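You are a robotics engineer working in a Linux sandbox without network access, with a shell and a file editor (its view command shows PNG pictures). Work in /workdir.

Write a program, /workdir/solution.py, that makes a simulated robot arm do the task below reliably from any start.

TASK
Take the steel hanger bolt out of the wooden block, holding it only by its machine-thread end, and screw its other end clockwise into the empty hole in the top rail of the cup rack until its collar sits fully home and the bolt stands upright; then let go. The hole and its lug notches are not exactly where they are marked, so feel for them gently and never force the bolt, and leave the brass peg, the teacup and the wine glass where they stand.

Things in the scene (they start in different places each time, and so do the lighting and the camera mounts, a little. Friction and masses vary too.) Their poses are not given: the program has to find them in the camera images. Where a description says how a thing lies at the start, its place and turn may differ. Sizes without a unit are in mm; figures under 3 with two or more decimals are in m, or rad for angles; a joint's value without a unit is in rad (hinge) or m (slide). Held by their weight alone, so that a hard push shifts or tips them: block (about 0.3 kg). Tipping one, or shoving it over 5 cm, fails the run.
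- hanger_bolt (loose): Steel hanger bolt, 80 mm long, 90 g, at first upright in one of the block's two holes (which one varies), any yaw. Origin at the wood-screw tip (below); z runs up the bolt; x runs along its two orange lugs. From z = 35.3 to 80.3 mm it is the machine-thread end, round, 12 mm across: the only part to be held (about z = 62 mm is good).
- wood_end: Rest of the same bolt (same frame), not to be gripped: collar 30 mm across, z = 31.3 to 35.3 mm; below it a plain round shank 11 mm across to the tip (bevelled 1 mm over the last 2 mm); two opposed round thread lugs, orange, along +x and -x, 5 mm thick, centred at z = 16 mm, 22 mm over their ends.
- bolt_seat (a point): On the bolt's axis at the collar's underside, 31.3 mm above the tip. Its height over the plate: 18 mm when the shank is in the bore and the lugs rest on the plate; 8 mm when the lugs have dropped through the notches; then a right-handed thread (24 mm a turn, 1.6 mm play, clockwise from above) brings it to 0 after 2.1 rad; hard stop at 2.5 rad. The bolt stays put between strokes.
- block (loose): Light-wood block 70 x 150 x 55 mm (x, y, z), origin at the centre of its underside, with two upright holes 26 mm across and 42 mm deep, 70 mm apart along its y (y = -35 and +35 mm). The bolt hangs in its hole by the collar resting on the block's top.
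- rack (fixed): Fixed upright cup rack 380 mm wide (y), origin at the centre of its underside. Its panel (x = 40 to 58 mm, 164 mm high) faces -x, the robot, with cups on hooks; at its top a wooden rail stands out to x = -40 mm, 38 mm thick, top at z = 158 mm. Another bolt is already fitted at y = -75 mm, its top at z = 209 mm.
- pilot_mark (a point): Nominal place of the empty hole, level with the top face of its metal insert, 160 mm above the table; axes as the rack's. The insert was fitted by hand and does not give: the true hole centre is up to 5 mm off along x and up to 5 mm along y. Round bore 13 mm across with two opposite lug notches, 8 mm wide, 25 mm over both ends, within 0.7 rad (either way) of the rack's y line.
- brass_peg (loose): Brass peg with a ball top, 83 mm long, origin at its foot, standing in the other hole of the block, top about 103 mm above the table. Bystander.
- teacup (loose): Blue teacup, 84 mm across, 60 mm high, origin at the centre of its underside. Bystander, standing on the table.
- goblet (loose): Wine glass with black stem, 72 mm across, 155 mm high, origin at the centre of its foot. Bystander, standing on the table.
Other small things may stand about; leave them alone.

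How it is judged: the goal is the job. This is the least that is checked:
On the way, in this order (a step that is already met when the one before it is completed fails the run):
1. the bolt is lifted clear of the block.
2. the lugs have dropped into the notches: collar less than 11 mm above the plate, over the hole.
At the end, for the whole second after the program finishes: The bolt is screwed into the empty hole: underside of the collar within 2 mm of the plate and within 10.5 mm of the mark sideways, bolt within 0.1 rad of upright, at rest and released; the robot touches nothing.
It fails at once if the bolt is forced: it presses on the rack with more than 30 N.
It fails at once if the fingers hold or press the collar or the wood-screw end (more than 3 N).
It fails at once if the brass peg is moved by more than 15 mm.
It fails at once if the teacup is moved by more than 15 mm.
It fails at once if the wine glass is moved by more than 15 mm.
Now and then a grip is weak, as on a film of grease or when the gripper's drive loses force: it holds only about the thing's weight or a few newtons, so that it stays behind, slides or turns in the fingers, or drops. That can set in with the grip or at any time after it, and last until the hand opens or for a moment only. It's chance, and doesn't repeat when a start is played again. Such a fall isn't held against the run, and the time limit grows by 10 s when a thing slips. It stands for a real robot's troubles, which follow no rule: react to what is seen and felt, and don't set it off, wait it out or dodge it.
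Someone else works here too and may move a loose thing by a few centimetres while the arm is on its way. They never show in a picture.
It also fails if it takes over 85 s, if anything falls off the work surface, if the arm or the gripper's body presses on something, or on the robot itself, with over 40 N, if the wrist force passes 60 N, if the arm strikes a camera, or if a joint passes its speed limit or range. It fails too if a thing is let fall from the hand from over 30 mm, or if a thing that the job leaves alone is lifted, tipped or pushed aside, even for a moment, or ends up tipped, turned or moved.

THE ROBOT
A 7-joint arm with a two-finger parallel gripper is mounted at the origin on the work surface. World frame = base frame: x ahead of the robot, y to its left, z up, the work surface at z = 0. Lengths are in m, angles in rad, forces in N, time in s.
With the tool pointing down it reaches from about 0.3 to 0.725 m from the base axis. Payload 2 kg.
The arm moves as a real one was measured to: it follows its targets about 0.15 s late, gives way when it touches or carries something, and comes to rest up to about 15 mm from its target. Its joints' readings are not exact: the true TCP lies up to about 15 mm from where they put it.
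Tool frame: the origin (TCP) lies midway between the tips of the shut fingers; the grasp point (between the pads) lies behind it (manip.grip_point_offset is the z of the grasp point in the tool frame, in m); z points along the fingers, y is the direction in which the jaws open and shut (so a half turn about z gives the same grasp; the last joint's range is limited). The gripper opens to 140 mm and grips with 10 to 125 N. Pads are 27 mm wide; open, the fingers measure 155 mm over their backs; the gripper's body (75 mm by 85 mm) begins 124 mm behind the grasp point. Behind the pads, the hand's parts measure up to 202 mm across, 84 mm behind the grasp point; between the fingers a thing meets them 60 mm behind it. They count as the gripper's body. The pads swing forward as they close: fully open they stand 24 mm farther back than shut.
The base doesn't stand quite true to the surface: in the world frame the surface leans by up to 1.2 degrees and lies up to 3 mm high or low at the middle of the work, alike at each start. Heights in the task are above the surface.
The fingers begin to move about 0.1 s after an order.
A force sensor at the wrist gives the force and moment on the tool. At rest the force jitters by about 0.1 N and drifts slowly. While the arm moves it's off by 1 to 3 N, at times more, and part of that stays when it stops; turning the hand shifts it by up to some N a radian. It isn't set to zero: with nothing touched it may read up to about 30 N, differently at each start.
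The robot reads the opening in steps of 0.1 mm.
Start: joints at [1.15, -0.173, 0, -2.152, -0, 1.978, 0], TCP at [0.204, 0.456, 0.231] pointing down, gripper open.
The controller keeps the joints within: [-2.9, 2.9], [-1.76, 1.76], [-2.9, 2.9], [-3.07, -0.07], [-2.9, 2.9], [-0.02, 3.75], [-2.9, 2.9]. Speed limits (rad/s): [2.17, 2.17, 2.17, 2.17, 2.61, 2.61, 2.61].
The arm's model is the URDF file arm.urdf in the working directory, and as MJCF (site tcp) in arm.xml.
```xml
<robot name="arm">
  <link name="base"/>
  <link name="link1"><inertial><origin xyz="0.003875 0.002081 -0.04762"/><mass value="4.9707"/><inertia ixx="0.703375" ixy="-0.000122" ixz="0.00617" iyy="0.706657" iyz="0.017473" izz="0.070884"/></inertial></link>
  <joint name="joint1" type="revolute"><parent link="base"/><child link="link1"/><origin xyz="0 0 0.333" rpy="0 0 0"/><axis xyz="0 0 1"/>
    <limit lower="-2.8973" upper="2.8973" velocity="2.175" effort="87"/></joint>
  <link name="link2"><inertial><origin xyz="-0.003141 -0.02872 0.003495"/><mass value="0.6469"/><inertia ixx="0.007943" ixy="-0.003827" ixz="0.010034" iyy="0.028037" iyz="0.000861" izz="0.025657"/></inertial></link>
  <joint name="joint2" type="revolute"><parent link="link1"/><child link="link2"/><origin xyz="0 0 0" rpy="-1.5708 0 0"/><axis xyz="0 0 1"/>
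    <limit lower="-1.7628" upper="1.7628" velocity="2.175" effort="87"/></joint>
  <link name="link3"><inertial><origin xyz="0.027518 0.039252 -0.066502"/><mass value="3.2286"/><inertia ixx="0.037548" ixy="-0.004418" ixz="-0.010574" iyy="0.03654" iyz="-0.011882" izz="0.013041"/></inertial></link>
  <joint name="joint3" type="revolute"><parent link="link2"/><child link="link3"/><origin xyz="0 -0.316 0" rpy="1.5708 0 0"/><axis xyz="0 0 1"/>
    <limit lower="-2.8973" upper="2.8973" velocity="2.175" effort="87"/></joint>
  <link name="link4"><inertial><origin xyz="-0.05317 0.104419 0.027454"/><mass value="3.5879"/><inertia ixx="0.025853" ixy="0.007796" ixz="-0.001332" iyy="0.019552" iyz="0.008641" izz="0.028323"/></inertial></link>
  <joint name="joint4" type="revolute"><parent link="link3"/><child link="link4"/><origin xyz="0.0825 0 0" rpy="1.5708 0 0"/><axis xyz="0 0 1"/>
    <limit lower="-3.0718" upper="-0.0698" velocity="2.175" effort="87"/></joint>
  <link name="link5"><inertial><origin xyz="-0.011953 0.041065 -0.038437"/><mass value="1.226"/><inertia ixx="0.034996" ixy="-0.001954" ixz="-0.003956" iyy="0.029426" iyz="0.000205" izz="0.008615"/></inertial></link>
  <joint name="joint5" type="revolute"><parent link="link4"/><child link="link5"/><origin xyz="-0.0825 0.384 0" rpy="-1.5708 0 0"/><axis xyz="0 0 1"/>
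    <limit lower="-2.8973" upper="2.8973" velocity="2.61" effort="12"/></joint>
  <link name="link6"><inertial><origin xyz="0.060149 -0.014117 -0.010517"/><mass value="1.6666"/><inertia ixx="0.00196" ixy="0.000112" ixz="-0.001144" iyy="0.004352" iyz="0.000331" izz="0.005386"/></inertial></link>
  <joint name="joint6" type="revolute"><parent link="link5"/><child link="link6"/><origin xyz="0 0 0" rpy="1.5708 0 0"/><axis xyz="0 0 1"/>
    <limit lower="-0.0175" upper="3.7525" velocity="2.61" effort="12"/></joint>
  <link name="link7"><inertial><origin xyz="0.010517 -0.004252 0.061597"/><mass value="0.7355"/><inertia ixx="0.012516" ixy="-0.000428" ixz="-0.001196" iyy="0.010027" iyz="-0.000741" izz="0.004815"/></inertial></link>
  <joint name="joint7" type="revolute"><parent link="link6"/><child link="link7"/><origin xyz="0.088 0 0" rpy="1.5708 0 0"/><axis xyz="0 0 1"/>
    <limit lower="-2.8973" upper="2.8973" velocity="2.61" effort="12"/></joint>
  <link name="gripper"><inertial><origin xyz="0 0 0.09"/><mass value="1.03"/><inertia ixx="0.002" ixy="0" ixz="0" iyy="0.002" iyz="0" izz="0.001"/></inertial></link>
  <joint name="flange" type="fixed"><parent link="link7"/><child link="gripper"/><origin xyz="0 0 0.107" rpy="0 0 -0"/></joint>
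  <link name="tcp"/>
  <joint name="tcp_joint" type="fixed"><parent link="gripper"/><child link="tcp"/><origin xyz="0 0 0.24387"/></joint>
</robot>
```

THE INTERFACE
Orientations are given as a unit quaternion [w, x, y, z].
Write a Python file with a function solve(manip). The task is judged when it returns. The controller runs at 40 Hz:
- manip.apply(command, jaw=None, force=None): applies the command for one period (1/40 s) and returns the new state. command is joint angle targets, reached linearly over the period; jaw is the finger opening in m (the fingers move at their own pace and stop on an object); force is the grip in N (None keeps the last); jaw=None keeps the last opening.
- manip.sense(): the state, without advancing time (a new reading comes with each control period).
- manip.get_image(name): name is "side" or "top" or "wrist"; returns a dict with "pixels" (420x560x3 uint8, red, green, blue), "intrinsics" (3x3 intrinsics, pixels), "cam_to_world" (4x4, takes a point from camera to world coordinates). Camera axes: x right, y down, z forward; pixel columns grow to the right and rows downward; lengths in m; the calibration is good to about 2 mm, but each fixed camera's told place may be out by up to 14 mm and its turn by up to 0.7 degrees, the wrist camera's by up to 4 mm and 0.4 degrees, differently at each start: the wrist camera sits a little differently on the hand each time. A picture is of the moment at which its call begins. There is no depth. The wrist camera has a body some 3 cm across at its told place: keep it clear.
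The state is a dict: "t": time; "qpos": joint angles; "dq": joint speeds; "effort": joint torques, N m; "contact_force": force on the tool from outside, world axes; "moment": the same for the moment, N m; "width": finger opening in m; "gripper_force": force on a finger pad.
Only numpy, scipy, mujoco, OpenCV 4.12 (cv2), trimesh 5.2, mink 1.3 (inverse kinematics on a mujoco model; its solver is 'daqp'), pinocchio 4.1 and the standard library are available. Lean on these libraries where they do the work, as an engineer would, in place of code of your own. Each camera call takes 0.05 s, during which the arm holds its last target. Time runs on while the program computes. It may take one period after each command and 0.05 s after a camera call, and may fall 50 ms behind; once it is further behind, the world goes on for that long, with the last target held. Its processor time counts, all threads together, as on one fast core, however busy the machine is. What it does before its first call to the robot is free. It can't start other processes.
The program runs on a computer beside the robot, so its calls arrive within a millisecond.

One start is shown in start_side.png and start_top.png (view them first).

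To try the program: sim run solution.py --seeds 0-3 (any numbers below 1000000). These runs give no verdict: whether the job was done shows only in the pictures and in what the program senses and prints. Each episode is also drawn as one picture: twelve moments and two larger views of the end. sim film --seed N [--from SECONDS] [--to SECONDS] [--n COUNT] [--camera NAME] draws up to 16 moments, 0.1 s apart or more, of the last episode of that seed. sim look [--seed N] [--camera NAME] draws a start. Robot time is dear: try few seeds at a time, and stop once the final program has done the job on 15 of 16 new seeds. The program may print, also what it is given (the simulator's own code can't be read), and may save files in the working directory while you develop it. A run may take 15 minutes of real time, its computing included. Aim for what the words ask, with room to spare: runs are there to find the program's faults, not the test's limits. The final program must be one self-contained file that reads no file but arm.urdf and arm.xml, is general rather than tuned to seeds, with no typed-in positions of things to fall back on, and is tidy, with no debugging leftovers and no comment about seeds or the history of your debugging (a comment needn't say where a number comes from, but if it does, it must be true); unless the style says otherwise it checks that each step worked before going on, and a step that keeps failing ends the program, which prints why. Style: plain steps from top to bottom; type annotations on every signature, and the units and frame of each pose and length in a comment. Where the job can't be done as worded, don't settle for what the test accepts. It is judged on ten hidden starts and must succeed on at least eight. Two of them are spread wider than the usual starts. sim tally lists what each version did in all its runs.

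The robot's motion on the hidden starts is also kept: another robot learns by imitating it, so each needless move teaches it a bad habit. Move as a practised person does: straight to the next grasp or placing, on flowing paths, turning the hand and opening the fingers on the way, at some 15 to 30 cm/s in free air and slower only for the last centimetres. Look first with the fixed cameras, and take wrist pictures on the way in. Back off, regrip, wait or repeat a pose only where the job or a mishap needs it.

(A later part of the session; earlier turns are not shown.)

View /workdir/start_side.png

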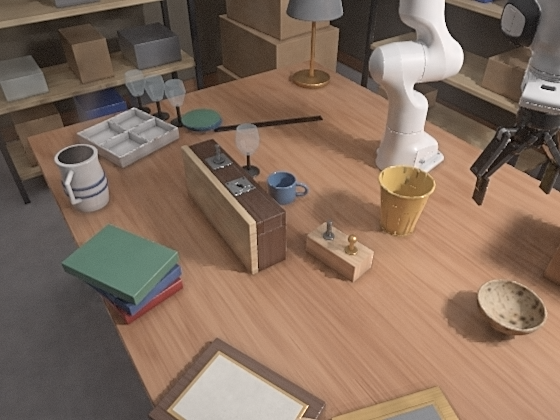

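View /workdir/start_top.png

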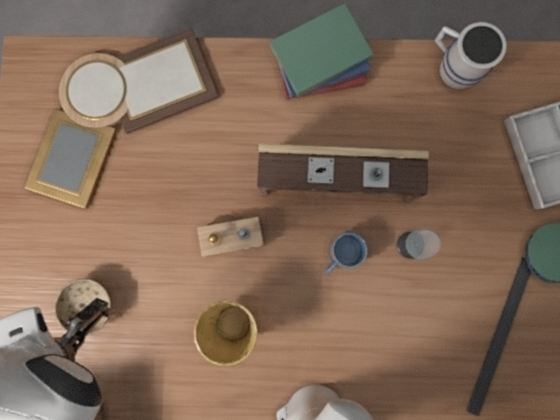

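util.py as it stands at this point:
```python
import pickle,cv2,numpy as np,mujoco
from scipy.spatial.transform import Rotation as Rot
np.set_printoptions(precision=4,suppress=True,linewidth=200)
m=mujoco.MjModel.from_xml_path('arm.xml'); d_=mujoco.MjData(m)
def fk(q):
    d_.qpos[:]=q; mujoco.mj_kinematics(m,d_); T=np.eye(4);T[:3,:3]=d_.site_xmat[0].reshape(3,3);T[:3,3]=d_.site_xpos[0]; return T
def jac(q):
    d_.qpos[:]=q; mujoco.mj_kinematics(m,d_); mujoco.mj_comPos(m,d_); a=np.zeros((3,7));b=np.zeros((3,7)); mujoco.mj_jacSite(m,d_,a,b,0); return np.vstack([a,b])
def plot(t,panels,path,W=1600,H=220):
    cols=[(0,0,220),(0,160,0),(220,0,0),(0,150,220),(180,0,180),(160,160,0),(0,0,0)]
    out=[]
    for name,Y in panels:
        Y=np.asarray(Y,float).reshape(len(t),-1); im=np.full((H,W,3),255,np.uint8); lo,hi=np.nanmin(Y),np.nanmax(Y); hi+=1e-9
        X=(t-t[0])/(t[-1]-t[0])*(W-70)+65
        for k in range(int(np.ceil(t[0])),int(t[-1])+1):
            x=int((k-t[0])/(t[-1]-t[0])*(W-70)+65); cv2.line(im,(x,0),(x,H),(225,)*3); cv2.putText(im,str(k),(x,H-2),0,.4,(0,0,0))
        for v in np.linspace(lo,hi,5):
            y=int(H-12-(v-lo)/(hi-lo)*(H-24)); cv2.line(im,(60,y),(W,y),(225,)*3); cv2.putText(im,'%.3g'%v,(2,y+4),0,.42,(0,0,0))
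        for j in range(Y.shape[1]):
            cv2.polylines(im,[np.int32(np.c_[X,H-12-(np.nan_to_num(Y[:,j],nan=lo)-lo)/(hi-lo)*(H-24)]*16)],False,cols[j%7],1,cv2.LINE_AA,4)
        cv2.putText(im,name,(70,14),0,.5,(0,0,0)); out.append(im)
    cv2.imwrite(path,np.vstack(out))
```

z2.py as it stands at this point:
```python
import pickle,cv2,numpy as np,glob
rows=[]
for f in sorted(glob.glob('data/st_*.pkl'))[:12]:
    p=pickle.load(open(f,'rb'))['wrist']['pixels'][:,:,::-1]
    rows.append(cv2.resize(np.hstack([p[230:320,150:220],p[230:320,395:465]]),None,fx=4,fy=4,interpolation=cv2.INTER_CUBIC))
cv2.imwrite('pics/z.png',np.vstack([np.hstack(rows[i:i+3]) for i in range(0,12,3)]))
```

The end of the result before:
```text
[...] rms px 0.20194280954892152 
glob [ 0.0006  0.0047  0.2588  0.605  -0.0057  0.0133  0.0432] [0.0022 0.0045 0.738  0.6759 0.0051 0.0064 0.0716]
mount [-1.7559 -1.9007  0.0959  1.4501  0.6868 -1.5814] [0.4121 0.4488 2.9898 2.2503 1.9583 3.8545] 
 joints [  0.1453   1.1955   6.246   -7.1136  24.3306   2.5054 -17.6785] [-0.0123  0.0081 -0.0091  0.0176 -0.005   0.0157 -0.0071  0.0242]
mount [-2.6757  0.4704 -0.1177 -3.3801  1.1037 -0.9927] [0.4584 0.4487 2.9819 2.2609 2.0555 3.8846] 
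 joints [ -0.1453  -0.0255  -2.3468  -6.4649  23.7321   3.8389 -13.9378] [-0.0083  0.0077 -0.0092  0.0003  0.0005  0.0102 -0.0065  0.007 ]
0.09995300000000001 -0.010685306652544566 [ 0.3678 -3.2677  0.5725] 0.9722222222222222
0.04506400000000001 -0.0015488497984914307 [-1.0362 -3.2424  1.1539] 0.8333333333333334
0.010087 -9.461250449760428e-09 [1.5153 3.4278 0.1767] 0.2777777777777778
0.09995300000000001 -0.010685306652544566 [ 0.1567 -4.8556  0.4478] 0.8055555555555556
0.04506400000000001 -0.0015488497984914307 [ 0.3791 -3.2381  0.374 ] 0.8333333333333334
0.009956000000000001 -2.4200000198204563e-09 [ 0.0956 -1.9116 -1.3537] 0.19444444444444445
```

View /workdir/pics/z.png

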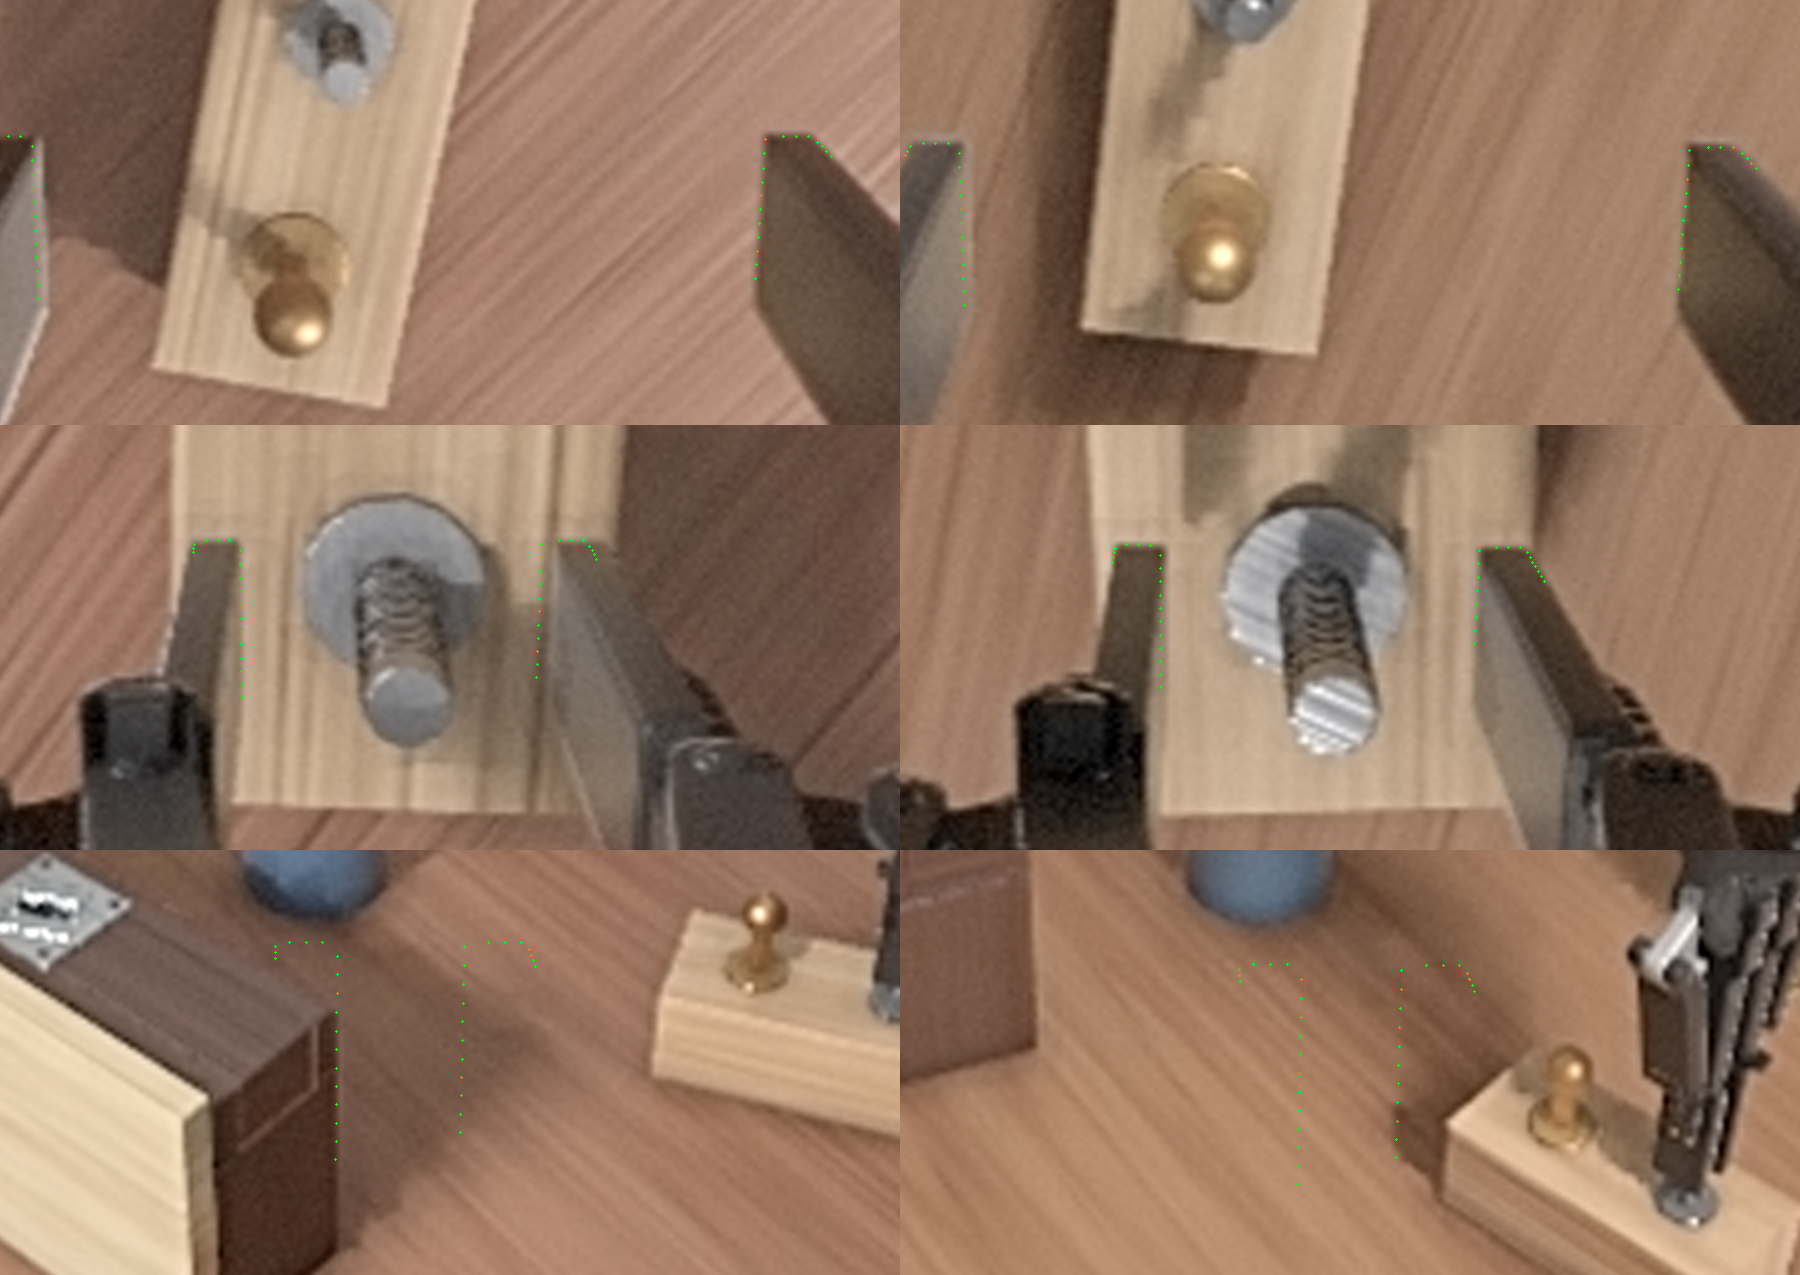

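```bash
cd /workdir; cat > solution.py <<'E'
"""Take the hanger bolt out of its block and screw it into the cup rack.

Lengths are in m, angles in rad, forces in N and times in s. Points are in the world (robot base)
frame unless a comment names another. A hand pose is [x, y, z, yaw, lean_x, lean_y]: the TCP in the
world frame, the heading of the tool's x axis, and a rotation vector that leans the downward hand.
"""
from collections.abc import Callable, Sequence
from dataclasses import dataclass, replace
from typing import Any

import cv2
import mink
import mujoco
import numpy as np
from scipy.spatial.transform import Rotation

Array = np.ndarray

# The things. Heights on the bolt (m) count from its seat, the underside of the collar.
TIP_BELOW_SEAT = 0.0313
TOP_ABOVE_SEAT = 0.049
COLLAR_THICKNESS, COLLAR_RADIUS, STEM_RADIUS = 0.004, 0.015, 0.006
BLOCK_HALF = (0.035, 0.075)  # m, block frame, taken with +y towards the bolt
BLOCK_HEIGHT = 0.055  # m above the table
BLOCK_HOLE = np.array([0.0, 0.035, 0.0])  # m, block frame, from the centre of its top
PLATE_HALF = 0.028  # m, the square insert around the hole
PLATE_HEIGHT = 0.160  # m above the table
SEAT_ON_LUGS, SEAT_IN_NOTCHES = 0.018, 0.008  # m, seat above the plate
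THREAD_LEAD = 0.024 / (2 * np.pi)  # m per rad
TURN_TO_STOP = 2.5  # rad from the notches

# The hand. Held this high, the fingertips stay off the collar even if the bolt slides up in them
# by the whole depth that it is screwed in.
GRIP_HEIGHT = 0.0235  # m, TCP above the seat
JAW_OPEN = 0.045  # m
CARRY_GRIP, SCREW_GRIP = 40.0, 20.0  # N
WRIST_LIMIT = 2.8  # rad, usable range of the last joint

# The arm, as measured: its servo's springs and dampers, joint friction and reading errors.
PERIOD, LEAD = 0.025, 0.1  # s, control period; from a command to its effect
JOINT_SPRING = np.diag([40.0, 30, 50, 25, 35, 25, 10])  # N m/rad
JOINT_DAMPER = np.diag([4.0, 6, 5, 5, 3, 2, 1])  # N m s/rad
FLANGE_SPRING = np.diag([750.0] * 3 + [15.0] * 3)  # N/m, N m/rad
FLANGE_DAMPER = np.diag([37.0] * 3 + [2.0] * 3)  # N s/m, N m s/rad
FRICTION = np.array([0.65, 1.0, 0.52, 0.78, 0.55, 0.6, 0.34])  # N m, the part that is compensated
SAG = np.array([0.0, -1.43, 0.0, 0.92, 0.0, 0.14, 0.03])  # N m
READING_ERROR = np.array([0.0, -0.001, 0.001, -0.008, 0.024, 0.003, -0.016])  # rad, true - read
TABLE_LEAN = np.array([-0.005, 0.013, 0.0])  # rad, rotation vector, world frame
UP = Rotation.from_rotvec(TABLE_LEAN).apply([0.0, 0.0, 1.0])  # the table's normal


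class StepFailed(Exception):
    """A step kept failing, so the program ends."""


# ---------------------------------------------------------------------------------------- motion

def level(yaw: float, lean: Array = TABLE_LEAN) -> Array:
    """Axes, in the world frame, of a thing that stands on the table turned by yaw."""
    return (Rotation.from_rotvec(lean) * Rotation.from_rotvec([0.0, 0.0, yaw])).as_matrix()


def tool_axes(pose: Array) -> Array:
    """Tool axes in the world frame for a hand pose."""
    return level(pose[3], TABLE_LEAN + [pose[4], pose[5], 0.0]) @ np.diag([1.0, -1.0, -1.0])


class Arm:
    """Follows a sum of overlapping minimum-jerk strokes, making up for lag and friction."""

    def __init__(self, manip: Any) -> None:
        self.manip = manip
        self.model = mujoco.MjModel.from_xml_path("arm.xml")
        self.data = mujoco.MjData(self.model)
        self.plan = mink.Configuration(self.model)
        self.reach_task = mink.FrameTask("tcp", "site", 1.0, 1.0)
        self.elbow_task = mink.PostureTask(self.model, cost=0.1 * np.eye(7)[2] + 1e-4)
        self.sense()
        self.plan.update(self.joints)
        self.elbow_task.set_target(self.joints)
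        self.goal = np.r_[self.tool[:3, 3], np.arctan2(self.tool[1, 0], self.tool[0, 0]), 0.0, 0.0]
        lean = Rotation.from_matrix(self.tool[:3, :3] @ tool_axes(self.goal).T).as_rotvec()
        self.goal[4:] = lean[:2]
        self.strokes: list[tuple[float, float, Array]] = []  # start, duration, change of pose
        self.trim = SAG.copy()  # N m, integral term
        self.soft = False  # True: no position feedback, so the arm gives way in contact
        self.jaw: float | None = None  # m
        self.grip: float | None = None  # N

    def sense(self) -> None:
        self.state = self.manip.sense()
        self.time = self.state["t"]
        self.joints = self.state["qpos"] + READING_ERROR
        self.data.qpos[:] = self.joints
        mujoco.mj_forward(self.model, self.data)
        self.tool = np.eye(4)  # tool frame to world frame
        self.tool[:3, :3] = self.data.site("tcp").xmat.reshape(3, 3)
        self.tool[:3, 3] = self.data.site("tcp").xpos

    def pose_at(self, time: float) -> Array:
        pose = self.goal.copy()
        for start, duration, change in self.strokes:
            u = min(max((time - start) / duration, 0.0), 1.0)
            pose -= change * (1 - u**3 * (10 - 15 * u + 6 * u * u))
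        return pose

    def joints_at(self, time: float) -> Array:
        pose = self.pose_at(time)
        rotation = mink.SO3.from_matrix(tool_axes(pose))
        self.reach_task.set_target(mink.SE3.from_rotation_and_translation(rotation, pose[:3]))
        for _ in range(2):
            change = mink.solve_ik(self.plan, [self.reach_task, self.elbow_task], 1.0, "daqp",
                                   damping=1e-5, limits=[])
            self.plan.integrate_inplace(change, 1.0)
        return self.plan.q.copy()

    def shift(self, change: Sequence[float], duration: float, delay: float = 0.0) -> None:
        """Add a stroke that changes the leading entries of the hand pose."""
        full = np.r_[change, np.zeros(6 - len(change))]
        self.strokes.append((self.time + LEAD + delay, duration, full))
        self.goal = self.goal + full

    def move(self, goal: Sequence[float], duration: float = 0.0, delay: float = 0.0) -> float:
        """Add a stroke that ends at goal, no faster than is brisk. Returns its duration."""
        change = np.r_[goal, self.goal[len(goal):]] - self.goal
        distance = np.linalg.norm(change[:3])
        swing = np.arctan2(goal[1], goal[0]) - np.arctan2(self.goal[1], self.goal[0])
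        turn = max(abs(change[3] - swing), np.linalg.norm(change[4:]) * 1.5)
        duration = max(duration, distance / 0.2, 2.4 * np.sqrt(distance), turn / 1.0, 0.25)
        self.shift(change, duration, delay)
        return duration

    def halt(self, duration: float = 0.08) -> None:
        """Drop the strokes and brake to rest."""
        now = self.time + LEAD
        pose = self.pose_at(now)
        coast = (pose - self.pose_at(now - 1e-3)) / 1e-3 * duration / 1.875
        self.goal, self.strokes = pose + coast, [(now - duration, 2 * duration, 2 * coast)]

    def time_left(self) -> float:
        return max((start + duration for start, duration, _ in self.strokes), default=0) - self.time

    def step(self, ahead: float = 0.0) -> None:
        """Run one control period."""
        self.sense()
        self.strokes = [s for s in self.strokes if s[0] + s[1] > self.time]
        lead = LEAD + ahead
        now, soon, before, target, after = (
            self.joints_at(self.time + t) for t in (0, PERIOD, lead - PERIOD, lead, lead + PERIOD))
        speed = (after - before) / (2 * PERIOD)
        inertia = np.zeros(7)
        mujoco.mj_mulM(self.model, self.data, inertia, (after - 2 * target + before) / PERIOD**2)
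        jac = np.zeros((6, 7))
        flange = self.data.body("gripper")
        mujoco.mj_jac(self.model, self.data, jac[:3], jac[3:], flange.xpos, flange.id)
        spring = JOINT_SPRING + jac.T @ FLANGE_SPRING @ jac
        damper = JOINT_DAMPER + jac.T @ FLANGE_DAMPER @ jac
        error = np.zeros(7)
        if not self.soft:
            self.trim += 1.2 * PERIOD * spring @ np.clip(now - self.joints, -0.004, 0.004)
            error = now - self.joints + 0.06 * ((soon - now) / PERIOD - self.state["dq"])
        torque = inertia + damper @ speed + FRICTION * np.tanh((speed + 3 * error) / 0.003)
        command = target + np.linalg.solve(spring, torque + self.trim) + 0.6 * error
        limits = self.model.jnt_range
        command = np.clip(command - READING_ERROR, limits[:, 0] + 0.02, limits[:, 1] - 0.02)
        self.manip.apply(command, jaw=self.jaw, force=self.grip)
        self.sense()

    def wait(self, duration: float) -> None:
        end = self.time + duration
        while self.time < end - 1e-6:
            self.step()

    def finish(self) -> None:
        self.wait(self.time_left())

    def heading(self, point: Array, wrist: float) -> float:
        """The yaw of the downward hand over point when the last joint stands at wrist."""
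        return float(np.arctan2(point[1], point[0]) - wrist)


# ---------------------------------------------------------------------------------------- vision

@dataclass
class View:
    pixels: Array  # RGB
    intrinsics: Array
    pose: Array  # camera frame to world frame

    def project(self, points: Array) -> Array:
        image = (points - self.pose[:3, 3]) @ self.pose[:3, :3] @ self.intrinsics.T
        return image[..., :2] / image[..., 2:]

    def feature(self, weights: Sequence[float]) -> Array:
        """A smoothed mix of the colour channels."""
        mix = self.pixels.astype(np.float32) @ np.float32(weights)
        return cv2.GaussianBlur(mix, (0, 0), 0.6)

    def blueness(self) -> Array:
        """High on steel and low on wood, in light or shade."""
        return np.log((self.feature((0, 0, 1)) + 20) / (self.feature((1, 0, 0)) + 20))


BRIGHTNESS = (0.0033, 0.0033, 0.0033)
TABLE, PALE_WOOD, DARK_WOOD = (150, 112, 88), (200, 170, 130), (100, 75, 68)  # RGB
STEEL, BRASS, INSERT, BLACK = (135, 140, 150), (140, 110, 55), (170, 170, 170), (20, 20, 20)
# Sketches from above: (centre x, centre y, half x, half y or None for a disc, colour), in m.
BLOCK_SKETCH = [(0, 0, *BLOCK_HALF, PALE_WOOD), (0, 0.035, 0.015, None, STEEL),
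                (0, -0.035, 0.015, None, BRASS)]
RACK_SKETCH = [(0, -0.05, 0.04, 0.19, DARK_WOOD), (0.049, -0.05, 0.009, 0.19, PALE_WOOD),
               (0, 0, PLATE_HALF, PLATE_HALF, INSERT), (0, 0, 0.008, None, BLACK),
               (0, -0.125, PLATE_HALF, PLATE_HALF, INSERT)]  # origin at the empty hole


def fixed_view(manip: Any, name: str) -> View:
    image = manip.get_image(name)
    return View(image["pixels"], image["intrinsics"], image["cam_to_world"])


def wrist_view(arm: Arm, mount: Array) -> View:
    """A wrist picture taken in passing. mount: camera frame to tool frame."""
    arm.step(ahead=PERIOD)
    return replace(fixed_view(arm.manip, "wrist"), pose=arm.tool @ mount)


def lab(rgb: Array) -> Array:
    return cv2.cvtColor(rgb, cv2.COLOR_RGB2LAB).astype(np.float32) * np.float32([1, 2.5, 2.5])


def search(view: View, sketch: list[tuple], windows: Sequence[tuple[float, float]], centre: Array,
           reach: float, yaws: Array, cell: float) -> tuple[Array, float]:
    """Where a sketch best matches the picture, on the level plane within reach of centre.

    windows: half sizes (m) of the parts of the sketch that are compared, the largest first.
    Returns [x, y, z, yaw] and the mean correlation.
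    """
    halves = np.round(np.array(windows) / cell).astype(int)
    (nx, ny), n = halves[0], round(reach / cell)
    x, y = np.meshgrid(np.arange(-nx, nx + 1) * cell, np.arange(-ny, ny + 1) * cell)
    drawing = np.full((*x.shape, 3), TABLE, np.uint8)
    for cx, cy, a, b, colour in sketch:
        box = b is not None
        drawing[(abs(x - cx) < a) & (abs(y - cy) < b) if box else np.hypot(x - cx, y - cy) < a] = colour
    drawing = cv2.GaussianBlur(lab(drawing), (0, 0), 0.7)
    colours = cv2.GaussianBlur(lab(view.pixels), (0, 0), 1.0)
    to_pixels = view.intrinsics @ np.linalg.inv(view.pose)[:3]
    best, best_score = np.zeros(4), -1.0
    for yaw in yaws:
        axes = level(yaw)[:, :2] * cell
        plane = np.vstack([np.c_[axes, centre - axes @ [n + nx, n + ny]], [0, 0, 1]])
        plan = cv2.warpPerspective(colours, to_pixels @ plane, (2 * (n + nx) + 1, 2 * (n + ny) + 1),
                                   flags=cv2.INTER_LINEAR | cv2.WARP_INVERSE_MAP)
        scores = 0.0
        for dx, dy in halves[0] - halves:
            inner = np.s_[dy:-dy or None, dx:-dx or None]
            scores += cv2.matchTemplate(plan[inner], drawing[inner], cv2.TM_CCOEFF_NORMED)
        _, score, _, at = cv2.minMaxLoc(scores / len(halves))
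        if score > best_score:
            best, best_score = np.r_[centre + axes @ (np.array(at) - n), yaw], score
    return best, best_score


def polyline(corners: Sequence[Sequence[float]], spacing: float = 0.002) -> Array:
    """An outline: N x 2 x 3, each sample a point and a second one a little farther along."""
    sides = []
    for a, b in zip(np.array(corners[:-1]), np.array(corners[1:])):
        length = np.linalg.norm(b - a)
        along = np.linspace(0.0015, length - 0.0015, int(length / spacing))
        sides.append(a + (along[:, None, None] + [[0], [1e-3]]) * (b - a) / length)
    return np.concatenate(sides)


def rectangle(x: float, y: float) -> Array:
    return polyline([(x, y, 0), (-x, y, 0), (-x, -y, 0), (x, -y, 0), (x, y, 0)])


def arc(radius: float, z: float, start: float, stop: float) -> Array:
    angles = np.arange(start, stop, 0.001 / radius)[:, None] + [0, 1e-3]
    return np.stack([radius * np.cos(angles), radius * np.sin(angles), np.full_like(angles, z)], -1)


def fit_edges(feature: Array, outline: Callable[[Array], Array], guess: Sequence[float],
              spread: Sequence[float], reaches: Sequence[int]) -> tuple[Array, float]:
    """Fit the parameters of an outline (in pixels) on whose left the feature is higher.

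    spread: how far each parameter may lie from its guess; reaches: pixels searched in each round.
    Returns the parameters and the share of the outline that was found.
    """
    params, spread = np.array(guess, float), np.array(spread)
    for reach in reaches:
        points, onward = outline(params).transpose(1, 0, 2)
        left = (onward - points)[:, ::-1] * [1, -1]
        left /= np.linalg.norm(left, axis=1, keepdims=True)
        steps = np.arange(-reach - 1, reach + 1.1, 0.5)
        grid = np.float32(points[:, None] + steps[:, None] * left[:, None])
        profile = cv2.remap(feature, grid, None, cv2.INTER_LINEAR, borderMode=cv2.BORDER_REPLICATE)
        rise, places = profile[:, 3:] - profile[:, :-3], (steps[3:] + steps[:-3]) / 2
        peak = 1 + np.argmax((rise * np.exp(-0.5 * (places / reach) ** 2))[:, 1:-1], axis=1)
        a, b, c = (rise[np.arange(len(peak)), peak + k] for k in (-1, 0, 1))
        offset = places[peak] + 0.5 * np.clip((a - c) / np.minimum(2 * (a - 2 * b + c), -1e-6), -1, 1)
        seen = b > 0.04
        slope = np.stack([((outline(params + 1e-3 * d)[:, 0] - points) * left).sum(1) * 1e3
                          for d in np.diag(spread)], axis=1)
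        change = np.zeros(len(params))
        for scale in np.maximum(reach / np.array([1, 2, 4, 6]), 0.5):
            weight = 4 * seen / (1 + ((offset - slope @ change) / scale) ** 2) ** 2
            change = np.linalg.solve(slope.T @ (weight[:, None] * slope) + np.eye(len(params)),
                                     slope.T @ (weight * offset) - (params - guess) / spread)
        params += change * spread
    return params, float(np.mean(seen & (abs(offset - slope @ change) < 1)))


def calibrate_wrist_camera(arm: Arm) -> Array:
    """The camera's pose in the tool frame, from the outline of the fully open pads."""
    arm.sense()
    view = fixed_view(arm.manip, "wrist")
    told = np.linalg.inv(told_tool(arm)) @ view.pose
    x, inner, outer, tip, heel = 0.01275, 0.07, 0.0764, -0.027, -0.057  # m, tool frame
    pad = polyline([(x, inner, heel), (x, inner, tip), (-x, inner, tip), (-x, outer, tip),
                    (-x, outer, heel)])
    pads = np.concatenate([pad, (pad * [1, -1, 1])[:, ::-1]])

    def mount(error: Array) -> Array:
        pose = told.copy()
        pose[:3, 3] += error[:3]
        pose[:3, :3] = Rotation.from_rotvec(error[3:]).as_matrix() @ told[:3, :3]
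        return pose

    error, found = fit_edges(-view.feature(BRIGHTNESS), lambda e: replace(view, pose=mount(e)).project(pads),
                             np.zeros(6), [0.003] * 3 + [0.002] * 3, (12, 6, 3, 2))
    if found < 0.5:
        raise StepFailed("the finger pads are not where the wrist camera should see them")
    return mount(error)


def told_tool(arm: Arm) -> Array:
    """Tool frame to world frame, by the uncorrected joint readings."""
    readings = mink.Configuration(arm.model, arm.state["qpos"])
    return readings.get_transform_frame_to_world("tcp", "site").as_matrix()


def survey(view: View) -> tuple[Array, Array]:
    """[x, y, z, yaw] of the block's top and of the empty hole, roughly, from the top camera."""
    axis = view.pose[:3, 2]

    def middle(height: float) -> Array:
        return view.pose[:3, 3] + axis * (height - view.pose[2, 3]) / axis[2]

    block, block_score = search(view, BLOCK_SKETCH, [(0.05, 0.09), (0.025, 0.065)],
                                middle(BLOCK_HEIGHT), 0.48, np.arange(0, 2 * np.pi, 0.2), 0.006)
    rack, rack_score = search(view, RACK_SKETCH, [(0.07, 0.17), (0.04, 0.04)],
                              middle(PLATE_HEIGHT), 0.42, np.arange(-0.96, 1, 0.12), 0.006)
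    if block_score < 0.4 or rack_score < 0.4:
        raise StepFailed("the top camera does not show both the block and the rack")
    return block, rack


def fit_face(view: View, half: Sequence[float], guess: Array, reaches: Sequence[int]) -> tuple[Array, float]:
    """[x, y, z, yaw] of a bright level rectangle, and the share of its outline that was found."""
    outline = rectangle(*half)
    return fit_edges(view.feature(BRIGHTNESS), lambda p: view.project(outline @ level(p[3]).T + p[:3]),
                     guess, [0.01, 0.01, 0.01, 0.1], reaches)


def see_block(view: View, guess: Array) -> Array | None:
    """[x, y, z, yaw] of the block's top, which may have been moved since it was last seen."""
    rough, score = search(view, BLOCK_SKETCH, [(0.05, 0.09), (0.025, 0.065)], guess[:3], 0.08,
                          guess[3] + np.arange(-0.48, 0.5, 0.12), 0.004)
    block, found = fit_face(view, BLOCK_HALF, rough, (8, 4, 2, 2))
    return block if score > 0.3 and found > 0.55 else None


def see_standing_bolt(view: View, guess: Array) -> Array | None:
    """The seat of the upright bolt, at the height of guess and within some mm of it."""
    to_camera = view.pose[:3, 3] - guess
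    axes = level(np.arctan2(to_camera[1], to_camera[0]))
    outline = np.concatenate([arc(COLLAR_RADIUS, 0, -1.3, 1.3),
                              arc(COLLAR_RADIUS, COLLAR_THICKNESS, 1.5, 2.4),
                              arc(COLLAR_RADIUS, COLLAR_THICKNESS, -2.4, -1.5),
                              arc(STEM_RADIUS, TOP_ABOVE_SEAT, 1.9, 4.4)]) @ axes.T + guess
    offset, found = fit_edges(view.blueness(), lambda p: view.project(outline + axes[:, :2] @ p),
                              [0, 0], [0.003, 0.003], (8, 4, 2))
    return guess + axes[:, :2] @ offset if found > 0.45 else None


def see_plate(view: View, guess: Array, reach: float) -> Array | None:
    """[x, y, z, yaw] of the empty hole, at the centre of its insert."""
    if reach:
        guess, _ = search(view, RACK_SKETCH, [(0.04, 0.045)], guess[:3], reach,
                          guess[3] + np.array([-0.08, 0, 0.08]), 0.002)
    plate, found = fit_face(view, (PLATE_HALF, PLATE_HALF), guess, (6, 3, 2, 2))
    return plate if found > 0.55 else None


# ----------------------------------------------------------------------------------------- steps

def grasp_from_block(arm: Arm, mount: Array, block: Array) -> tuple[Array, Array]:
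    """Returns the block's pose and the bolt's seat in the tool frame."""
    seat = block[:3] + level(block[3]) @ BLOCK_HOLE
    yaw = (block[3] + np.pi / 2) % np.pi
    arm.jaw, arm.grip = JAW_OPEN, CARRY_GRIP
    duration = arm.move([*seat[:2], arm.goal[2], yaw, 0, 0])
    hover = TOP_ABOVE_SEAT + 0.025
    arm.move(seat + UP * hover, delay=max(0.0, duration - 0.85))
    arm.wait(duration - 0.7)
    height = hover
    for _ in range(25):
        view = wrist_view(arm, mount)
        seen = see_block(view, block)
        bolt = None if seen is None else see_standing_bolt(view, seen[:3] + level(seen[3]) @ BLOCK_HOLE)
        print(f"{arm.time:.2f}", seen, bolt, arm.tool[:3, 3])
        if bolt is not None:
            block, seat = seen, bolt
            miss = np.linalg.norm((seat - arm.tool[:3, 3])[:2])
            left = np.linalg.norm(seat + UP * GRIP_HEIGHT - arm.tool[:3, 3])
            if left < 0.002:
                break
            if miss < 0.015:
                height = GRIP_HEIGHT
            arm.move(seat + UP * height)
        arm.wait(min(0.25, max(0.05, arm.time_left() - 0.1)))
    else:
        raise StepFailed("could not centre the hand on the bolt")
    arm.jaw = 0.0
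    arm.wait(0.35)
    held = np.linalg.solve(arm.tool, np.r_[seat, 1])[:3]
    print("held", held, arm.state["width"])
    return block, held * [1, 0, 1]


def carry(arm: Arm, mount: Array, plate: Array, held: Array) -> Array:
    def over(clearance: float) -> Array:
        return plate[:3] + UP * (TIP_BELOW_SEAT + clearance) - tool_axes(arm.goal) @ held

    arm.move(arm.goal[:3] + UP * (over(0.035)[2] - arm.goal[2]), 1.1)
    arm.wait(0.5)
    wrist_view(arm, mount)
    duration = arm.move([*over(0.035), arm.heading(plate, -WRIST_LIMIT)])
    arm.wait(duration - 0.6)
    for reach, clearance in ((0.05, 0.035), (0.0, 0.008), (0.0, 0.008), (0.0, 0.004)):
        seen = see_plate(wrist_view(arm, mount), plate, reach)
        print(f"{arm.time:.2f}", seen, arm.tool[:3, 3])
        plate = plate if seen is None else seen
        arm.move(over(clearance))
        arm.wait(0.25)
    return plate


def solve(manip: Any) -> None:
    cv2.setNumThreads(1)
    arm = Arm(manip)
    mount = calibrate_wrist_camera(arm)
    block, plate = survey(fixed_view(manip, "top"))
    arm.sense()
    block, held = grasp_from_block(arm, mount, block)
    plate = carry(arm, mount, plate, held)

    def seat() -> float:
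        return UP @ ((arm.tool @ np.r_[held, 1])[:3] - plate[:3])

    zero = arm.state["contact_force"][2]
    arm.grip = SCREW_GRIP
    while seat() > 0.007 and arm.state["contact_force"][2] - zero < 3:
        arm.shift(-UP * 0.02 * PERIOD, 0.2)
        arm.step()
    arm.halt(); arm.soft = True
    h0 = seat(); print("touch", arm.time, h0)
    arm.move(arm.tool[:3, 3] - UP * 0.007); arm.wait(0.2)
    wrist_view(arm, mount)
    if h0 > 0.025:
        return
    if h0 > 0.013:
        while seat() > h0 - 0.002 and arm.joints[6] < 1:
            arm.shift([0, 0, 0, -0.7 * PERIOD], 0.2)
            arm.step()
        arm.halt(); print("drop", arm.time, seat(), arm.joints[6])
        arm.shift(-UP * 0.009, 0.3); arm.wait(0.6)
    print("in", arm.time, seat(), arm.joints[6]); wrist_view(arm, mount)
    q0 = arm.joints[6]; ms = []
    while arm.joints[6] < min(q0 + 2.8, 2.7):
        d = arm.joints[6] - q0; w = 1.0 if d < 1.9 else 0.4
        arm.shift([*(-UP * THREAD_LEAD * w * PERIOD * (d < 1.2)), -w * PERIOD], 0.2)
        arm.step(); ms.append(arm.state["moment"][2])
        if len(ms) > 14 and ms[-1] - ms[-8] > 0.12:
            break
    arm.halt(); print("end", arm.time, seat(), arm.joints[6] - q0); arm.wait(0.3)
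    wrist_view(arm, mount)
    arm.jaw = JAW_OPEN; arm.wait(0.3); arm.soft = False
    arm.move(arm.goal[:3] + UP * 0.06); arm.finish(); wrist_view(arm, mount); fixed_view(manip, "side")
E
cat > rec.py <<'E'

import pickle, hashlib
np.set_printoptions(precision=4, suppress=True, linewidth=200)
_solve = solve
class _Rec:
    def __init__(s, m): s.m=m; s.log=[]; s.ims=[]; s.grip_point_offset=m.grip_point_offset
    def sense(s): return s.m.sense()
    def apply(s, c, jaw=None, force=None):
        st=s.m.apply(c, jaw=jaw, force=force); a=_arms[-1]; s.log.append((a.pose_at(st['t']), np.array(c), st)); return st
    def get_image(s, n):
        st=s.m.sense(); im=s.m.get_image(n); s.ims.append((n, st, im)); return im
_arms=[]; _init=Arm.__init__
def _i(self, manip): _arms.append(self); _init(self, manip)
Arm.__init__=_i
def solve(manip):
    r=_Rec(manip)
    try: _solve(r)
    finally:
        t=manip.sense()['t']; r.get_image('wrist'); r.get_image('side')
        h=hashlib.md5([i for i in r.ims if i[0]=='top'][0][2]['pixels'].tobytes()).hexdigest()[:5]
        pickle.dump((r.log, r.ims), open(f'data/run_{h}.pkl','wb')); print('id', h, 'end %.1f'%t)
E
cat > t1.py <<'E'
from util import *; import solution as S, glob,time
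cv2.setNumThreads(1)
for f in sorted(glob.glob('data/st_*.pkl')):
    im=pickle.load(open(f,'rb'))['top']; v=S.View(im['pixels'],im['intrinsics'],im['cam_to_world']); t=time.time()
    o=S.search; R=[]
    def s(*a): r=o(*a); R.append(r[1]); return r
    S.search=s; b,r=S.survey(v); S.search=o; t=time.time()-t
    px=v.pixels.copy()
    for p,rad in ((b,25),(r,22)): cv2.circle(px,tuple(np.int32(v.project(p[:3]))),rad,S.TABLE,-1)
    S.search=s
    try: S.survey(S.View(px,v.intrinsics,v.pose))
    except S.StepFailed: pass
    S.search=o
    print(f[8:13],b,r,np.array(R),'%.2f'%t)
E
python t1.py
```

```text
0793b [0.4764 0.2044 0.0548 5.8   ] [ 0.5955  0.107   0.1586 -0.12  ] [0.659  0.8708 0.4081 0.6994] 1.96
1236d [0.3632 0.2081 0.0561 6.2   ] [ 0.5357  0.0508  0.1596 -0.24  ] [0.6818 0.8079 0.4028 0.6996] 1.58
13d76 [0.4954 0.3115 0.054  3.2   ] [ 0.6586 -0.1128  0.1589 -0.24  ] [0.7059 0.7995 0.4517 0.6724] 1.38
1b4df [0.5264 0.3048 0.0534 2.6   ] [ 0.5948 -0.0587  0.1593  0.    ] [0.6796 0.7908 0.4133 0.6556] 1.38
1d379 [0.4772 0.2535 0.0546 0.    ] [ 0.6112 -0.1832  0.1599 -0.12  ] [0.6494 0.7361 0.3806 0.5973] 1.22
373df [0.4076 0.1763 0.0558 3.4   ] [ 0.6746 -0.1291  0.1588 -0.24  ] [0.7097 0.8441 0.4275 0.687 ] 1.36
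44ac7 [0.4335 0.3734 0.0543 3.    ] [ 0.6415 -0.1466  0.1591  0.    ] [0.7311 0.7284 0.4262 0.6302] 1.42
521f5 [0.4126 0.3563 0.0549 0.    ] [ 0.692  -0.0876  0.1584 -0.12  ] [0.6754 0.6746 0.4135 0.5756] 1.45
58212 [0.4768 0.2211 0.0549 3.4   ] [ 0.5964 -0.1769  0.1602  0.12  ] [0.6563 0.8172 0.4107 0.654 ] 1.27
582aa [0.4463 0.1589 0.0553 6.    ] [ 0.6331 -0.0768  0.159  -0.24  ] [0.6511 0.7432 0.4006 0.6241] 1.44
606f1 [0.3789 0.2976 0.0554 0.    ] [ 0.6181  0.0744  0.1583 -0.12  ] [0.6937 0.7016 0.4048 0.6055] 1.36
62998 [0.4304 0.3009 0.0551 3.4   ] [ 0.5628  0.1139  0.1592 -0.24  ] [0.6306 0.8906 0.4153 0.7106] 1.48
63531 [0.4364 0.3667 0.0544 2.6   ] [ 0.5384  0.0902  0.1594 -0.12  ] [0.6417 0.7334 0.3883 0.5923] 1.44
6d11e [0.4443 0.3299 0.0546 0.2   ] [ 0.623  -0.0745  0.1592 -0.24  ] [0.7005 0.8883 0.4075 0.6743] 1.50
8287b [0.5139 0.239  0.0539 0.    ] [ 0.6085  0.0238  0.1587 -0.24  ] [0.6289 0.7557 0.3964 0.6265] 1.56
860e3 [0.3748 0.3499 0.0549 0.6   ] [ 0.6193 -0.1809  0.1594 -0.12  ] [0.6757 0.8338 0.4217 0.621 ] 1.55
9068c [0.3037 0.3143 0.0564 0.6   ] [0.6433 0.1412 0.1578 0.24  ] [0.755  0.7098 0.3898 0.6063] 1.31
acf0d [0.5393 0.3355 0.053  0.6   ] [0.6127 0.0013 0.1586 0.24  ] [0.6772 0.734  0.4129 0.6234] 1.70
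b74d2 [0.3553 0.248  0.056  0.    ] [ 0.6336 -0.0679  0.1589 -0.12  ] [0.6775 0.8271 0.4252 0.6644] 1.44
b99db [0.4618 0.3081 0.0543 2.6   ] [ 0.528  -0.0052  0.1599  0.12  ] [0.7454 0.8474 0.4261 0.6813] 1.24
```

```bash
cd /workdir; python - <<'E'
s=open('solution.py').read()
a=s.index('RACK_SKETCH = ['); b=s.index('def fixed_view')
s=s[:a]+'''RACK_SKETCH = [(0, 0, 0.04, 0.19, DARK_WOOD), (0.049, 0, 0.009, 0.19, PALE_WOOD),
               (0, -0.075, PLATE_HALF, PLATE_HALF, INSERT), (0, 0.05, PLATE_HALF, PLATE_HALF, INSERT)]
PLATE_SKETCH = [(0, 0, 0.04, 0.1, DARK_WOOD), (0, 0, PLATE_HALF, PLATE_HALF, INSERT),
                (0, 0, 0.007, None, BLACK)]


'''+s[b:]
s=s.replace("0.48, np.arange(0, 2 * np.pi, 0.2), 0.006)","0.45, np.arange(24) * np.pi / 12, 0.007)")
s=s.replace("[(0.07, 0.17), (0.04, 0.04)]","[(0.07, 0.21), (0.04, 0.13)]").replace("0.42, np.arange(-0.96, 1, 0.12), 0.006)","0.4, np.arange(-0.96, 1, 0.12), 0.009)")
s=s.replace("    return block, rack\n","    return block, rack + np.r_[level(rack[3]) @ RACK_HOLE, 0]\n")
s=s.replace("PLATE_HALF = 0.028","RACK_HOLE = np.array([0.0, 0.05, 0.0])  # m, rack frame, from the centre of the rail's top\nPLATE_HALF = 0.028")
s=s.replace("search(view, RACK_SKETCH, [(0.04, 0.045)]","search(view, PLATE_SKETCH, [(0.04, 0.045)]")
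open('solution.py','w').write(s)
E
sed -i 's/((b,25),(r,22))/((b,25),(r,0))/' t1.py; python t1.py; cat > go.sh <<'E'
cat solution.py rec.py > dev.py; sim run dev.py --seeds $1
E
sh go.sh 1-2
```

```text
0793b [0.4764 0.2078 0.0548 5.7596] [ 0.5924  0.1063  0.1586 -0.12  ] [0.627  0.804  0.3906 0.8063] 1.06
1236d [0.3593 0.207  0.0562 0.    ] [ 0.5384  0.0491  0.1595 -0.24  ] [0.6372 0.8042 0.3841 0.805 ] 1.03
13d76 [0.4951 0.3126 0.054  3.1416] [ 0.6656 -0.1094  0.1588 -0.24  ] [0.6816 0.7343 0.4327 0.7342] 0.65
1b4df [0.5248 0.301  0.0534 2.618 ] [ 0.5918 -0.0567  0.1593  0.    ] [0.6373 0.7217 0.4091 0.7219] 0.69
1d379 [0.4792 0.2535 0.0545 0.    ] [ 0.6118 -0.1782  0.1598 -0.12  ] [0.6288 0.7121 0.377  0.712 ] 0.72
373df [0.4092 0.1765 0.0558 3.4034] [ 0.6743 -0.1301  0.1588 -0.24  ] [0.6786 0.8355 0.4406 0.8361] 0.69
44ac7 [0.4366 0.3744 0.0542 2.8798] [ 0.6415 -0.1446  0.1591  0.    ] [0.6892 0.7223 0.4022 0.7221] 0.65
521f5 [0.4106 0.3583 0.0549 0.    ] [ 0.6889 -0.0882  0.1585 -0.12  ] [0.6679 0.678  0.4063 0.6793] 0.71
58212 [0.4746 0.2236 0.0549 3.4034] [ 0.5969 -0.1809  0.1602  0.12  ] [0.621  0.7729 0.4111 0.7746] 0.62
582aa [0.4489 0.1569 0.0553 6.0214] [ 0.6292 -0.0677  0.159  -0.24  ] [0.6248 0.7128 0.4062 0.7131] 0.64
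606f1 [0.3809 0.2926 0.0554 0.    ] [ 0.6213  0.076   0.1582 -0.12  ] [0.6312 0.6988 0.3882 0.6985] 0.60
62998 [0.4323 0.2982 0.055  3.4034] [ 0.5655  0.1122  0.1592 -0.24  ] [0.5917 0.8271 0.3855 0.8278] 0.69
63531 [0.4321 0.3649 0.0545 2.618 ] [ 0.5327  0.0929  0.1595 -0.12  ] [0.645  0.69   0.3833 0.6899] 0.58
6d11e [0.4455 0.3317 0.0546 0.2618] [ 0.6257 -0.0762  0.1592 -0.24  ] [0.6633 0.823  0.3921 0.8241] 0.61
8287b [0.5119 0.234  0.054  0.    ] [ 0.6089  0.0258  0.1587 -0.24  ] [0.5917 0.6921 0.426  0.6929] 0.74
860e3 [0.3735 0.3507 0.055  0.5236] [ 0.6167 -0.1798  0.1594 -0.24  ] [0.6486 0.7686 0.3933 0.7706] 0.86
9068c [0.3076 0.3114 0.0564 0.5236] [0.6435 0.1403 0.1578 0.24  ] [0.7452 0.6842 0.365  0.6849] 0.96
acf0d [0.5362 0.3347 0.053  0.5236] [0.6064 0.0019 0.1587 0.24  ] [0.6784 0.7014 0.3922 0.7011] 0.79
b74d2 [0.3583 0.25   0.056  0.    ] [ 0.625  -0.0698  0.1591  0.    ] [0.6487 0.7565 0.4452 0.7564] 0.65
b99db [0.4602 0.3103 0.0543 2.618 ] [ 0.5315 -0.0088  0.1599  0.12  ] [0.7465 0.8584 0.4138 0.8603] 0.63
seed 1: ran (15.3 s, 0.15 s of it while the program computed)
  peaks (forces smoothed over 0.04 s; joint_speed as a share of its limit): {'wrist_N': 9.17, 'joint_speed': 0.78}
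  printed:
    0.82 [0.3174 0.2932 0.062  0.5613] [0.2991 0.3224 0.0621] [0.2235 0.4233 0.2253]
    1.10 [0.3175 0.2933 0.0619 0.5616] [0.2989 0.3235 0.0619] [0.2657 0.3686 0.1825]
    1.38 [0.3178 0.2935 0.0617 0.5617] [0.2986 0.324  0.0618] [0.2946 0.3288 0.1395]
    1.65 [0.3177 0.2933 0.0617 0.5624] [0.2985 0.3237 0.0618] [0.2986 0.3235 0.1261]
    1.93 [0.3178 0.2933 0.0618 0.5631] [0.2986 0.3239 0.0619] [0.2988 0.3235 0.088 ]
    2.20 [0.3177 0.2933 0.0616 0.5633] [0.2986 0.324  0.0617] [0.2983 0.3234 0.0857]
    held [0.0001 0.0002 0.0241] 0.009301
    4.45 [0.6528 0.1172 0.1629 0.2126] [0.5661 0.183  0.2477]
    4.72 [0.6534 0.1172 0.1632 0.2089] [0.6268 0.1427 0.2496]
    5.00 [0.6535 0.1174 0.1623 0.2121] [0.6512 0.1171 0.2422]
    5.28 [0.6535 0.1174 0.162  0.2121] [0.6535 0.1175 0.226 ]
    touch 6.525 0.01947206578257918
    drop 8.475 0.017405795587210914 -1.7991090038421873
    in 9.075 0.009521198164254363 -1.700742913868765
    end 12.45 0.001966228372659583 2.4978021499935954
    id 8a969 end 13.9
seed 2: ran (14.7 s, 0.15 s of it while the program computed)
  peaks (forces smoothed over 0.04 s; joint_speed as a share of its limit): {'wrist_N': 12.13, 'joint_speed': 0.7}
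  printed:
    0.88 [0.4336 0.3236 0.0615 0.2393] [0.4277 0.3572 0.0614] [0.2764 0.4274 0.2251]
    1.15 [0.4344 0.3237 0.0613 0.2391] [0.4266 0.3585 0.0612] [0.3629 0.3869 0.1847]
    1.43 [0.4343 0.3244 0.0609 0.2379] [0.4254 0.3595 0.0608] [0.4173 0.3616 0.1388]
    1.70 [0.434  0.3243 0.0605 0.2356] [0.425  0.3594 0.0605] [0.4262 0.3591 0.1253]
    1.98 [0.4341 0.3246 0.0608 0.2366] [0.425  0.3593 0.0607] [0.4254 0.3595 0.0865]
    2.25 [0.434  0.3245 0.0609 0.2365] [0.4252 0.3596 0.0608] [0.4246 0.3592 0.0844]
    held [0.0002 0.0006 0.0237] 0.009301
    4.95 [ 0.61   -0.0798  0.1677 -0.2148] [ 0.5989 -0.0155  0.2489]
    5.22 [ 0.6098 -0.08    0.1691 -0.2099] [ 0.6108 -0.0622  0.2529]
    5.50 [ 0.6098 -0.0797  0.1674 -0.2151] [ 0.6079 -0.0783  0.2473]
    5.78 [ 0.6102 -0.0797  0.169  -0.2167] [ 0.6086 -0.079   0.2308]
    touch 7.425 0.012792359577471034
    in 7.65 0.012415884634034592 -2.801632822194475
    end 11.85 0.004269683499741505 2.8051210083550155
    id bf930 end 13.3
seed 1 drawn, picture: /workdir/pics/film_26_1.png
seed 2 drawn, picture: /workdir/pics/film_26_2.png
2 run
```

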